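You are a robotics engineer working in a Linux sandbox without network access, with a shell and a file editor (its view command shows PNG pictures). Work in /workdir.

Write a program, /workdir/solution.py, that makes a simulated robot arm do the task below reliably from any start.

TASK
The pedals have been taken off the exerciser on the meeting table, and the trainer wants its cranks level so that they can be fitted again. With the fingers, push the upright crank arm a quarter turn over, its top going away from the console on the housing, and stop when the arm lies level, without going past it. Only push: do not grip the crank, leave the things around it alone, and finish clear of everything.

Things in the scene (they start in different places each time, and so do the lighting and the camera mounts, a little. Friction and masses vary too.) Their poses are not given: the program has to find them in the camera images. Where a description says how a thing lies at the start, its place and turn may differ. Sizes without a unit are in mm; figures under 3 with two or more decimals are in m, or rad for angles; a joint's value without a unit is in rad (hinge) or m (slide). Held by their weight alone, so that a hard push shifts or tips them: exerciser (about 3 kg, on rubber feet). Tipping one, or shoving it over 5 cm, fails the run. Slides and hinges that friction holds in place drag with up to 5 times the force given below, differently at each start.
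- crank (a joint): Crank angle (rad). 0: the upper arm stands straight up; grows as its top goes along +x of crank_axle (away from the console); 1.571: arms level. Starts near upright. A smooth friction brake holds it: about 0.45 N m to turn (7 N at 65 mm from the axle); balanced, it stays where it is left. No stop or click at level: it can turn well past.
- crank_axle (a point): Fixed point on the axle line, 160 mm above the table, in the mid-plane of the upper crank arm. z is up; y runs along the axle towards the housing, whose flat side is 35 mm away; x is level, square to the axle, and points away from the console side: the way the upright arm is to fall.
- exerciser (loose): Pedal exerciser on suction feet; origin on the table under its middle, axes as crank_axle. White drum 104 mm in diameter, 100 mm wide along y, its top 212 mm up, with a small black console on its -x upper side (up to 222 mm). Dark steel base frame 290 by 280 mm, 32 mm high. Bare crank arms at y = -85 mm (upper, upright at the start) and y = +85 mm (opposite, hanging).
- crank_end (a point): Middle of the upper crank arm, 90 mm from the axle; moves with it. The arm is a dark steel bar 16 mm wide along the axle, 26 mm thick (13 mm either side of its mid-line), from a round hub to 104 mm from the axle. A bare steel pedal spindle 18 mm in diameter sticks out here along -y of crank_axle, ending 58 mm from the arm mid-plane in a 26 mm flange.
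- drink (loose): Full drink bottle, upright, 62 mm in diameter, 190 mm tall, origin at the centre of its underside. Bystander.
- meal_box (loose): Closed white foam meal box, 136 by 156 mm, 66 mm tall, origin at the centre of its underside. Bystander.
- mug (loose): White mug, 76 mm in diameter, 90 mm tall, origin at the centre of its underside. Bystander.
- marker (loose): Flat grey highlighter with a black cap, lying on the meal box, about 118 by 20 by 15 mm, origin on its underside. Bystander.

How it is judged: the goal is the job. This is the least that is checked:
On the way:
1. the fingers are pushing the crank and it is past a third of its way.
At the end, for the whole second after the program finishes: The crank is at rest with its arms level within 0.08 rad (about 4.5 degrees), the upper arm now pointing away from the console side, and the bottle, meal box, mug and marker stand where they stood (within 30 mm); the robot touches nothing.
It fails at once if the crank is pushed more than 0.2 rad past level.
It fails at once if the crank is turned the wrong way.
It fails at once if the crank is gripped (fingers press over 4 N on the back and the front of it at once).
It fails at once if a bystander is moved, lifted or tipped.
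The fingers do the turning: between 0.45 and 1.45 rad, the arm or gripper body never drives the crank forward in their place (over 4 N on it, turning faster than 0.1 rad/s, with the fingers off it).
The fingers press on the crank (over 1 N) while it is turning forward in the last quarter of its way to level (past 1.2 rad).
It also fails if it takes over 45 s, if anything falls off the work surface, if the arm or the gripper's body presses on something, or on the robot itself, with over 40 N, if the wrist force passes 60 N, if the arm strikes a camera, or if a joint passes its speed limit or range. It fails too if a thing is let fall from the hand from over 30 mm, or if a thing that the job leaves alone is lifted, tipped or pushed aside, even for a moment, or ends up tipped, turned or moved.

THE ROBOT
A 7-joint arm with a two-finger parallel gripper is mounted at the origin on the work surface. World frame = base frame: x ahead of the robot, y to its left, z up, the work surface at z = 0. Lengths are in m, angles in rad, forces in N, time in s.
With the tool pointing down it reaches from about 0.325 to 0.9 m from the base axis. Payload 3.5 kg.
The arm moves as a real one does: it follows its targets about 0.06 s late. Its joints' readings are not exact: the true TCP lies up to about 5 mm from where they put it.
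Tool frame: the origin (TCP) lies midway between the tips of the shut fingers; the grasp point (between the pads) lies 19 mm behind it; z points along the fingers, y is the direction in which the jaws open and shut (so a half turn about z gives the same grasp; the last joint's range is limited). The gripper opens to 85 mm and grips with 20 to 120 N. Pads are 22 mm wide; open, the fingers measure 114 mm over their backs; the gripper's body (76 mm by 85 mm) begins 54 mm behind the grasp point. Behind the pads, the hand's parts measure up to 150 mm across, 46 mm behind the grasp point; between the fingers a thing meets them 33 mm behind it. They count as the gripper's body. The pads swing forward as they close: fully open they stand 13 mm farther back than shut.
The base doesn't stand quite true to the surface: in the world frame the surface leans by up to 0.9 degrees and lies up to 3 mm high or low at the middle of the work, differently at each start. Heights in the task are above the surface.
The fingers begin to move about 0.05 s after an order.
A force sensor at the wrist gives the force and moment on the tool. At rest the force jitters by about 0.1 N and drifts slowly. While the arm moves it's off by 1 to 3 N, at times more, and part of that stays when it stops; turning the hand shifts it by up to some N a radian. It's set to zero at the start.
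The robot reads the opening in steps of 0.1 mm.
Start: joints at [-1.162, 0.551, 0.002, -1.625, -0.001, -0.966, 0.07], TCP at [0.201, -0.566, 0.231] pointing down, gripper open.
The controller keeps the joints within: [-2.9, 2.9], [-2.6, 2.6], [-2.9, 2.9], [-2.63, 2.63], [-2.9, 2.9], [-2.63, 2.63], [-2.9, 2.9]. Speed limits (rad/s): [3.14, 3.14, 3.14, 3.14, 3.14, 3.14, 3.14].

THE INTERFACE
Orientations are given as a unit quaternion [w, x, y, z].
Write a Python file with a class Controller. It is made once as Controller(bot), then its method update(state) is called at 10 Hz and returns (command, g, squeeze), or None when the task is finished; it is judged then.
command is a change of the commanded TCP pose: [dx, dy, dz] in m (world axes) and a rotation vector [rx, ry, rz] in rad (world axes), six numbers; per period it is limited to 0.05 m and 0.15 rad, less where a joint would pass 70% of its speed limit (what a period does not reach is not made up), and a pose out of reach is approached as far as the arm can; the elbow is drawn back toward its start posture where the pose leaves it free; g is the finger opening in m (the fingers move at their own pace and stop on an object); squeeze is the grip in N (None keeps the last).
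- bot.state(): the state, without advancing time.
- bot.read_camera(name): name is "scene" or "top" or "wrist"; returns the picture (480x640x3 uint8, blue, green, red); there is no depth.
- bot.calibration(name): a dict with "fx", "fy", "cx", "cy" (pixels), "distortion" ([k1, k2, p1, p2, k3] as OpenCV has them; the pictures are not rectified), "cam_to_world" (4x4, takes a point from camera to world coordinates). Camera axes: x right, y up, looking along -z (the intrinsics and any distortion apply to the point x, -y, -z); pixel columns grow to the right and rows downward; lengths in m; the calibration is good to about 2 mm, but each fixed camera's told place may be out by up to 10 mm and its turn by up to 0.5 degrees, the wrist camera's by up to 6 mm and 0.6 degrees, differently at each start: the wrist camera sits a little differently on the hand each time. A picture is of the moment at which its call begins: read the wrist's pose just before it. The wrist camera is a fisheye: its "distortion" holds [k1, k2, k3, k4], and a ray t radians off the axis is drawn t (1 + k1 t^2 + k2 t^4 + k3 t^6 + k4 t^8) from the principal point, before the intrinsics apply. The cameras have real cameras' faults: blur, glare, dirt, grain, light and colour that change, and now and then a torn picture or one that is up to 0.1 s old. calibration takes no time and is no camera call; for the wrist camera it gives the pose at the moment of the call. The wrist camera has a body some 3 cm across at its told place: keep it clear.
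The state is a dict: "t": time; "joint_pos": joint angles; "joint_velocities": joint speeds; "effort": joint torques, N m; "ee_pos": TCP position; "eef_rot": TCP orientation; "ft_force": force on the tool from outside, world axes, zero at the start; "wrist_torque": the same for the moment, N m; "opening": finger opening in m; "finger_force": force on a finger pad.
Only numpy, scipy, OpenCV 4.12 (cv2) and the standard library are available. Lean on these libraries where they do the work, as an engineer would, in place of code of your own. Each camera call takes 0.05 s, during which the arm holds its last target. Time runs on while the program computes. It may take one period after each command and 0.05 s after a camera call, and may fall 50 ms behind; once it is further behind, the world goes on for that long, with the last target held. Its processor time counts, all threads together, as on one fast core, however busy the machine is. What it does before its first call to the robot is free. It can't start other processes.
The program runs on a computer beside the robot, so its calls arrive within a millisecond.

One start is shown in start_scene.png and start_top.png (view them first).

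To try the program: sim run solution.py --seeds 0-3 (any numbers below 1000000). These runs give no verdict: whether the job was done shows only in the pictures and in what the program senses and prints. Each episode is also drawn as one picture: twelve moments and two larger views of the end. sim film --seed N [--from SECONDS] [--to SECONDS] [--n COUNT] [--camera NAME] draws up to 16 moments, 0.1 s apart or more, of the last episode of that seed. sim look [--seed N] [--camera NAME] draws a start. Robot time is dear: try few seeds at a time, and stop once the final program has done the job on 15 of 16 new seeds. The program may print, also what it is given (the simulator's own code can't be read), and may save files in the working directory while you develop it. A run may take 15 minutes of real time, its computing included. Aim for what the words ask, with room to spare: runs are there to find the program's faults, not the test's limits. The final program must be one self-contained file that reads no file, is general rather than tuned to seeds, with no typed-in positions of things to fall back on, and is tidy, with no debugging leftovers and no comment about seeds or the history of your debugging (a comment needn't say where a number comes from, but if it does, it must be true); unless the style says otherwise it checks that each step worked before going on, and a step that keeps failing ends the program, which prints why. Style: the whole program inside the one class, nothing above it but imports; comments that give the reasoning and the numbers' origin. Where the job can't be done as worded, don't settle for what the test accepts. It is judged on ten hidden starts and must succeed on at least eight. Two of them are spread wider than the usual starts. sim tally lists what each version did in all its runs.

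```bash
cd /workdir; ls -la; sim --help; nproc; python3 -c "import cv2,scipy;print(cv2.__version__,scipy.__version__)"
```

View /workdir/start_scene.png

View /workdir/start_top.png

```text
total 608
drwxr-xr-x  3 agent agent   4096 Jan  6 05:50 .
drwxr-xr-x 23 root  root    4096 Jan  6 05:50 ..
drwxr-xr-x  2 agent agent   4096 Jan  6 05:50 pics
-rw-r--r--  1 agent agent 324063 Jan  1  1970 start_scene.png
-rw-r--r--  1 agent agent 278613 Jan  1  1970 start_top.png
usage: sim [-h] {run,look,film,tally} ...

positional arguments:
  {run,look,film,tally}

options:
  -h, --help            show this help message and exit
4
4.12.0 1.16.1
```

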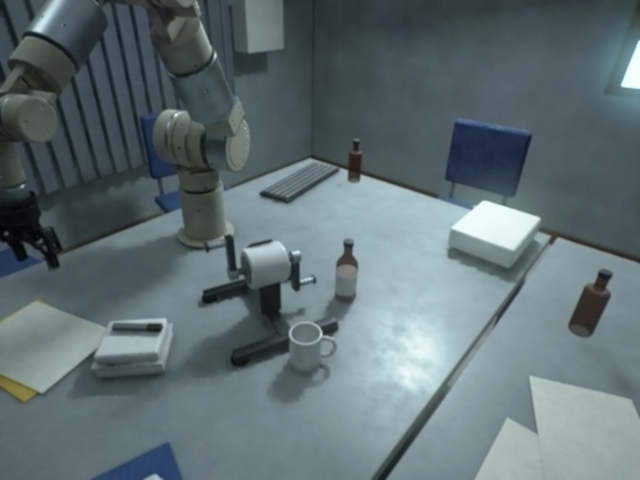

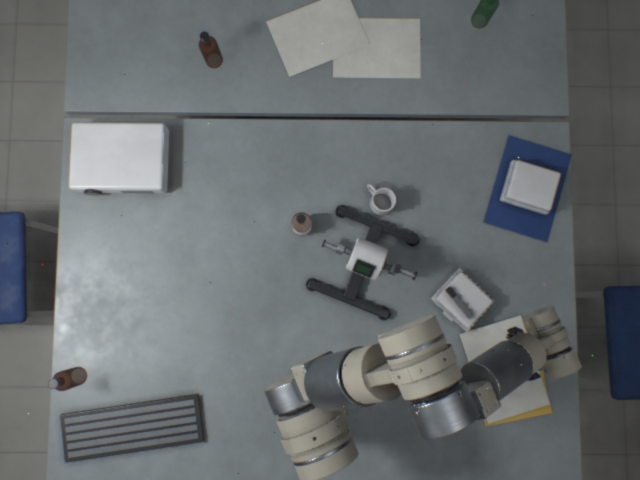

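```bash
cd /workdir; for c in run look film tally; do sim $c --help; done; ls pics; for s in 1 2 3 4 5 6; do sim look --seed $s --camera top; done; ls pics
```

```text
usage: sim run [-h] [--seeds SEEDS] [--film] program

positional arguments:
  program

options:
  -h, --help     show this help message and exit
  --seeds SEEDS
  --film
usage: sim look [-h] [--seed SEED] [--camera CAMERA]

options:
  -h, --help       show this help message and exit
  --seed SEED
  --camera CAMERA
usage: sim film [-h] [--seed SEED] [--from START] [--to STOP] [--n N]
                [--camera CAMERA]

options:
  -h, --help       show this help message and exit
  --seed SEED
  --from START
  --to STOP
  --n N
  --camera CAMERA
usage: sim tally [-h] [program]

positional arguments:
  program

options:
  -h, --help  show this help message and exit
picture: /workdir/pics/look_1.png
picture: /workdir/pics/look_2.png
picture: /workdir/pics/look_3.png
picture: /workdir/pics/look_4.png
picture: /workdir/pics/look_5.png
picture: /workdir/pics/look_6.png
look_1.png
look_2.png
look_3.png
look_4.png
look_5.png
look_6.png
```

```bash
cd /workdir; python3 -c "
import cv2,numpy as np
I=[cv2.imread(f'pics/look_{i}.png') for i in range(1,7)]
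print(I[0].shape)
cv2.imwrite('m.png',np.vstack([np.hstack(I[:3]),np.hstack(I[3:])]))"
```

View /workdir/m.png

```text
(480, 640, 3)
```

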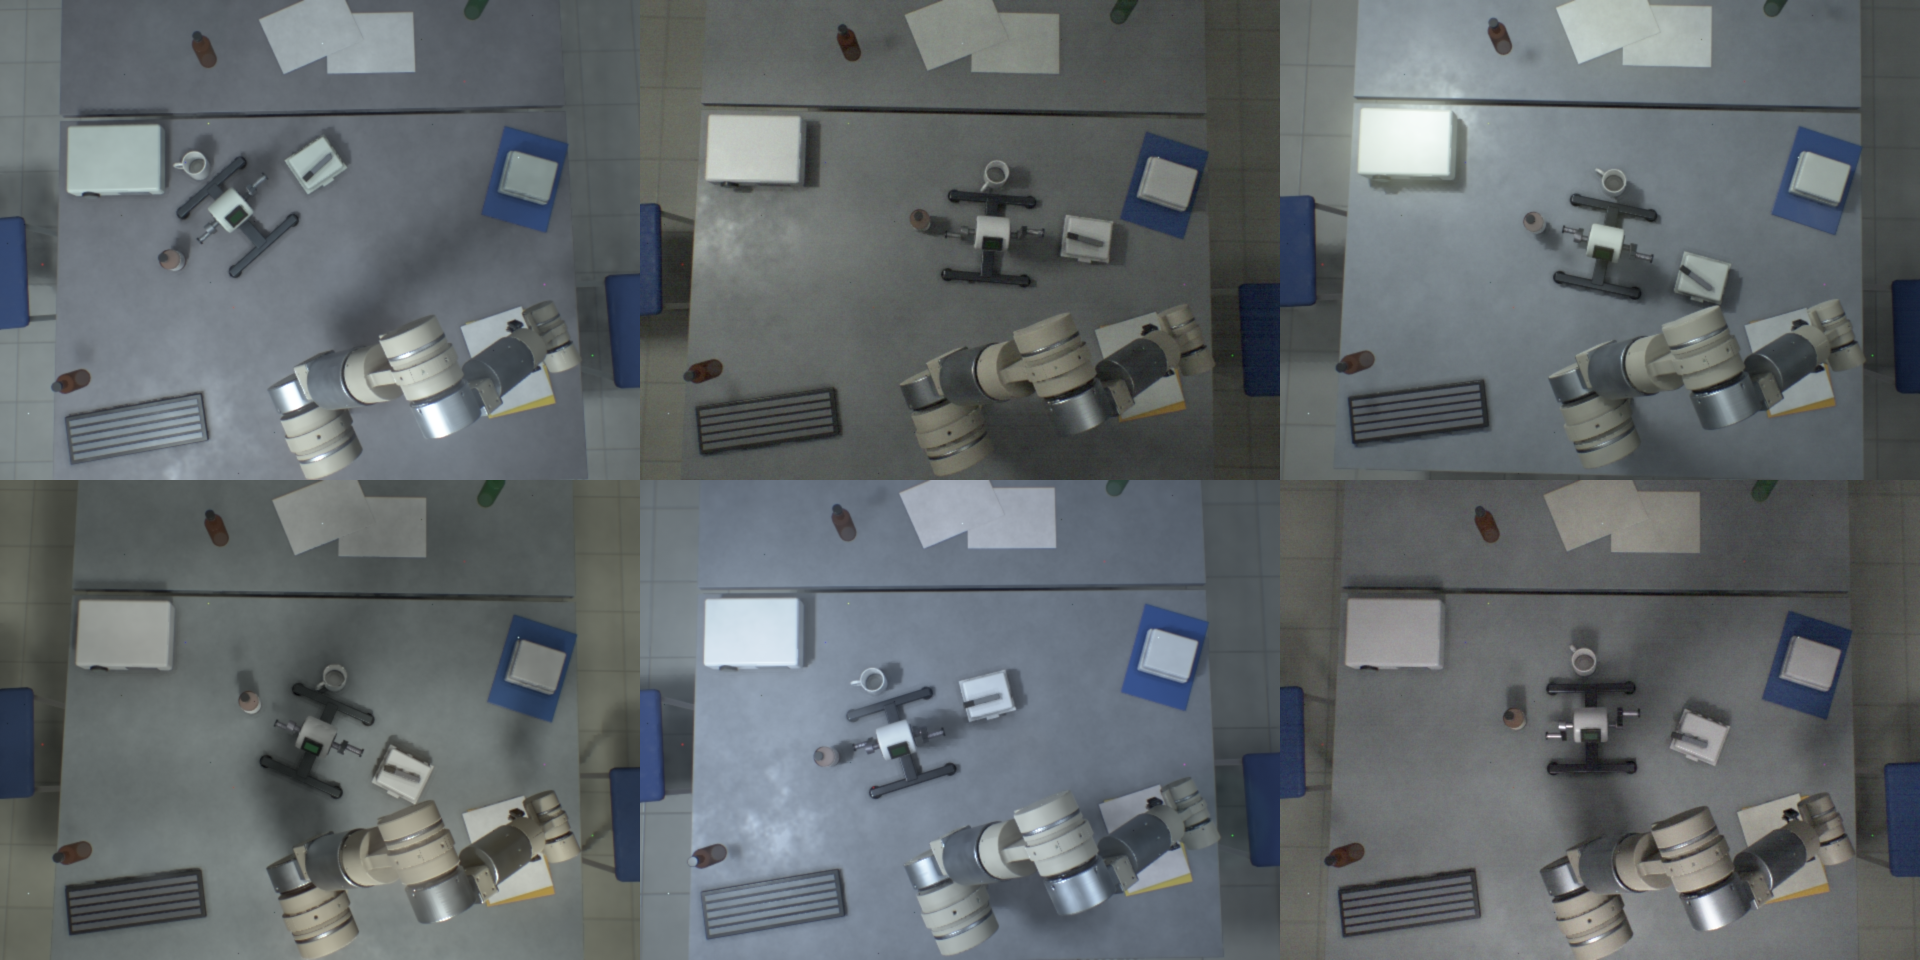

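```bash
cd /workdir; mkdir -p dev data; cat > dev/dump.py <<'E'
import numpy as np, cv2, pickle
class Controller:
    def __init__(s,bot):
        s.bot=bot
    def update(s,st):
        np.set_printoptions(precision=4,suppress=True)
        print(st)
        d={'st':st}
        for n in ('top','scene','wrist'):
            c=s.bot.calibration(n); print(n,c)
            d[n]=(s.bot.read_camera(n),c)
            cv2.imwrite(f'data/d0_{n}.png',d[n][0])
        pickle.dump(d,open('data/d0.pkl','wb'))
        return None
E
sim run dev/dump.py --seeds 0; ls data pics
```

```text
seed 0: ran (1.45 s)
  peaks (forces smoothed over 0.04 s; joint_speed as a share of its limit): {'wrist_N': 0.23, 'joint_speed': 0.0}
  printed:
    {'t': 0.0, 'joint_pos': array([-1.1621,  0.5602,  0.0032, -1.6246,  0.0001, -0.9656,  0.0703]), 'joint_velocities': array([-0.0043, -0.0013, -0.0029,  0.0008, -0.    ,  0.0028,  0.0003]), 'effort': array([ -0.6366, -66.1118,  -5.6922,  19.0885,  -1.2412,  -0.0225,
             0.0076]), 'ee_pos': array([ 0.2013, -0.5642,  0.2259]), 'eef_rot': array([-0.003 ,  0.8169, -0.5767, -0.0033]), 'ft_force': array([0., 0., 0.]), 'wrist_torque': array([-0.0033, -0.0021, -0.0049]), 'finger_force': 0.0, 'opening': 0.085422}
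    top {'fx': 610.48, 'fy': 610.1999999999999, 'cx': 319.0733333333333, 'cy': 238.20666666666668, 'distortion': array([0., 0., 0., 0., 0.]), 'cam_to_world': array([[-0.0102,  0.9962, -0.0868,  0.3622],
           [-0.9999, -0.0109, -0.0071, -0.0316],
           [-0.008 ,  0.0868,  0.9962,  1.9803],
           [ 0.    ,  0.    ,  0.    ,  1.    ]])}
    scene {'fx': 425.72, 'fy': 425.72, 'cx': 319.5, 'cy': 239.5, 'distortion': array([-0.05,  0.06,  0.  ,  0.  ,  0.  ]), 'cam_to_world': array([[ 0.7646, -0.357 ,  0.5366,  1.131 ],
           [ 0.6445,  0.4144, -0.6426, -0.7514],
           [ 0.0071,  0.8372,  0.5469,  0.8   ],
           [ 0.    ,  0.    ,  0.    ,  1.    ]])}
    wrist {'fx': 213.93, 'fy': 214.3, 'cx': 334.67, 'cy': 239.88, 'distortion': array([-0.0184, -0.0066,  0.0014, -0.0001]), 'cam_to_world': array([[-0.9421,  0.3206,  0.0984,  0.208 ],
           [-0.3353, -0.8994, -0.2806, -0.6429],
           [-0.0015, -0.2973,  0.9548,  0.3694],
           [ 0.    ,  0.    ,  0.    ,  1.    ]])}
1 run
data:
d0.pkl
d0_scene.png
d0_top.png
d0_wrist.png

pics:
look_1.png
look_2.png
look_3.png
look_4.png
look_5.png
look_6.png
```

View /workdir/data/d0_wrist.png

```bash
cd /workdir; python3 -c "
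import cv2,numpy as np
a=cv2.imread('data/d0_top.png')[170:340,280:450];b=cv2.imread('data/d0_scene.png')[215:385,180:350]
cv2.imwrite('m.png',cv2.resize(np.hstack([a,b]),None,fx=5,fy=5,interpolation=cv2.INTER_CUBIC))"
```

View /workdir/m.png

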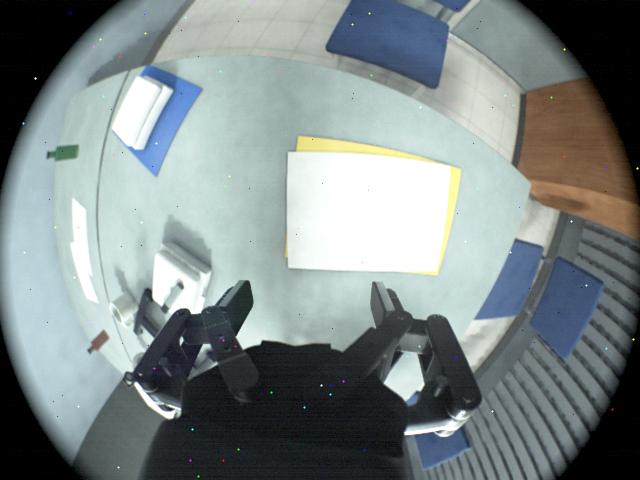

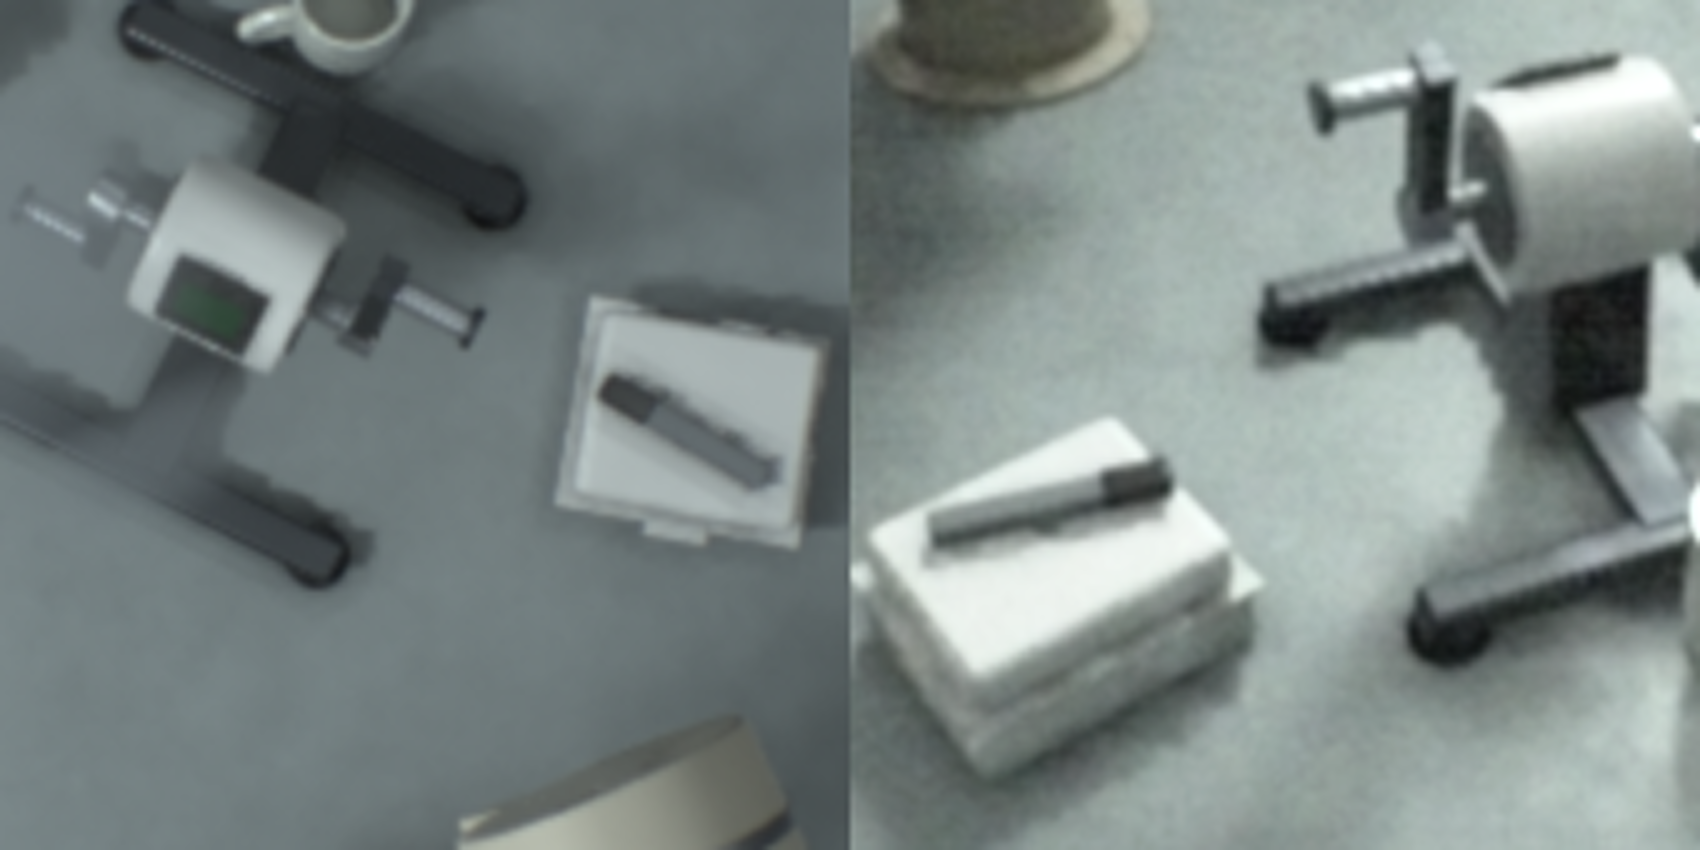

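```bash
cd /workdir; cat > dev/collect.py <<'E'
import numpy as np, cv2, pickle
from scipy.spatial.transform import Rotation as Rot
class Controller:
    def __init__(s,bot):
        s.bot=bot; s.gen=s.run(); s.g=0.0; s.log=[]; s.views=[]
    def update(s,st):
        s.st=st; s.log.append(st)
        c=next(s.gen,None)
        if c is None:
            pickle.dump((s.views,s.log),open('data/c0.pkl','wb')); return None
        st['cmd']=c
        return c,s.g,60
    def pose(s): return s.st['ee_pos'],Rot.from_quat(s.st['eef_rot'],scalar_first=True)
    def move(s,p,R,v=0.25,w=1.0):
        p0,R0=s.pose(); d=np.r_[p-p0,(R*R0.inv()).as_rotvec()]
        n=int(np.ceil(15*max(np.linalg.norm(d[:3])/v,np.linalg.norm(d[3:])/w)))+2
        u=np.linspace(0,1,n+1); u=u*u*(3-2*u)
        for k in np.diff(u): yield d*k
        for _ in range(4): yield np.zeros(6)
        p1,R1=s.pose(); print(round(s.st['t'],1),np.round((p1-p)*1e3,2),np.round((R1*R.inv()).as_rotvec(),4),s.st['joint_pos'].round(2),s.st['ft_force'].round(2))
    def snap(s,n):
        st=s.bot.state(); c=s.bot.calibration(n); s.views.append((n,s.bot.read_camera(n),c,st))
    def run(s):
        s.snap('top'); s.snap('scene')
        c=s.views[0][2]; T=c['cam_to_world']; r=T[:3,:3]@[(327-c['cx'])/c['fx'],-(223-c['cy'])/c['fy'],-1]
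        o=T[:3,3]+r*(0.18-T[2,3])/r[2]; o[2]=0; print(o)
        E=Rot.from_euler('z',-26,degrees=True); D=Rot.from_euler('x',180,degrees=True)
        p,R=s.pose(); yield from s.move(p+[0,0,0.13],R)
        for q,yaw,tilt in [((-0.1,-0.02,0.36),0,0),((-0.16,-0.085,0.31),0,0),((-0.03,-0.085,0.30),0,0),((0,-0.2,0.30),90,0),((0,-0.25,0.22),90,35),((0.0,-0.22,0.2),0,0),((0.0,-0.22,0.33),0,0),((0.0,-0.0,0.33),-90,0)]:
            R=E*Rot.from_euler('z',yaw,degrees=True)*D*Rot.from_euler('y',tilt,degrees=True)
            yield from s.move(o+E.apply(q),R)
            s.snap('wrist')
E
sim run dev/collect.py --seeds 0; python3 -c "
import cv2,numpy as np,pickle
v,l=pickle.load(open('data/c0.pkl','rb'))
I=[x[1] for x in v[2:]]+[v[1][1]]
cv2.imwrite('m.png',np.vstack([np.hstack(I[i:i+3]) for i in (0,3,6)]))"
```

View /workdir/m.png

```text
seed 0: ran (22.3 s)
  peaks (forces smoothed over 0.04 s; joint_speed as a share of its limit): {'wrist_N': 1.23, 'joint_speed': 0.4}
  printed:
    [ 0.56421432 -0.04277147  0.        ]
    1.5 [-0.68 -1.4   5.58] [-0.009  -0.002  -0.0007] [-1.18  0.44  0.03 -1.45 -0.01 -1.26  0.08] [ 0.1   0.15 -0.28]
    5.8 [-0.09 -0.1  -0.08] [-0.0003  0.0003 -0.0002] [-0.07  0.17  0.14 -1.83 -0.03 -1.14  0.54] [-6.35 -1.2  -0.25]
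    7.2 [ 0.08  0.29 -0.06] [ 0.0003 -0.0001  0.0005] [ 0.    0.12 -0.03 -2.05  0.   -0.98  0.43] [-6.58 -1.06 -0.17]
    8.6 [-0.36 -0.02  0.22] [-0.0001 -0.      0.0001] [-0.1   0.34 -0.03 -1.77  0.01 -1.03  0.31] [-6.4  -1.25 -0.24]
    11.7 [ 0.27 -0.09 -0.19] [-0.0002  0.0001 -0.0003] [-0.43  0.34  0.09 -1.77 -0.04 -1.04 -1.44] [ -8.85 -13.08  -0.15]
    13.3 [ 0.54 -0.12  0.58] [-0.0017 -0.0011  0.0008] [-0.97  0.56  0.22 -1.73  0.51 -1.13 -2.17] [ -7.88 -11.81  -4.52]
    16.4 [-0.55  0.3  -0.43] [ 0.0008 -0.0015 -0.0021] [-0.21  0.57 -0.28 -1.77  0.21 -0.83 -0.13] [-6.6  -1.2  -0.13]
    17.9 [-0.32 -0.05 -0.42] [0.0002 0.0015 0.0001] [-0.25  0.39 -0.21 -1.64  0.09 -1.12 -0.03] [-6.56 -0.84 -0.26]
    20.9 [ 0.22 -0.1   0.36] [-0.0014  0.0009  0.0001] [ 0.16  0.48 -0.25 -1.52  0.12 -1.17  1.92] [ 5.64 -3.41  0.04]
seed 0 drawn, picture: /workdir/pics/film_2_0.png
1 run
```

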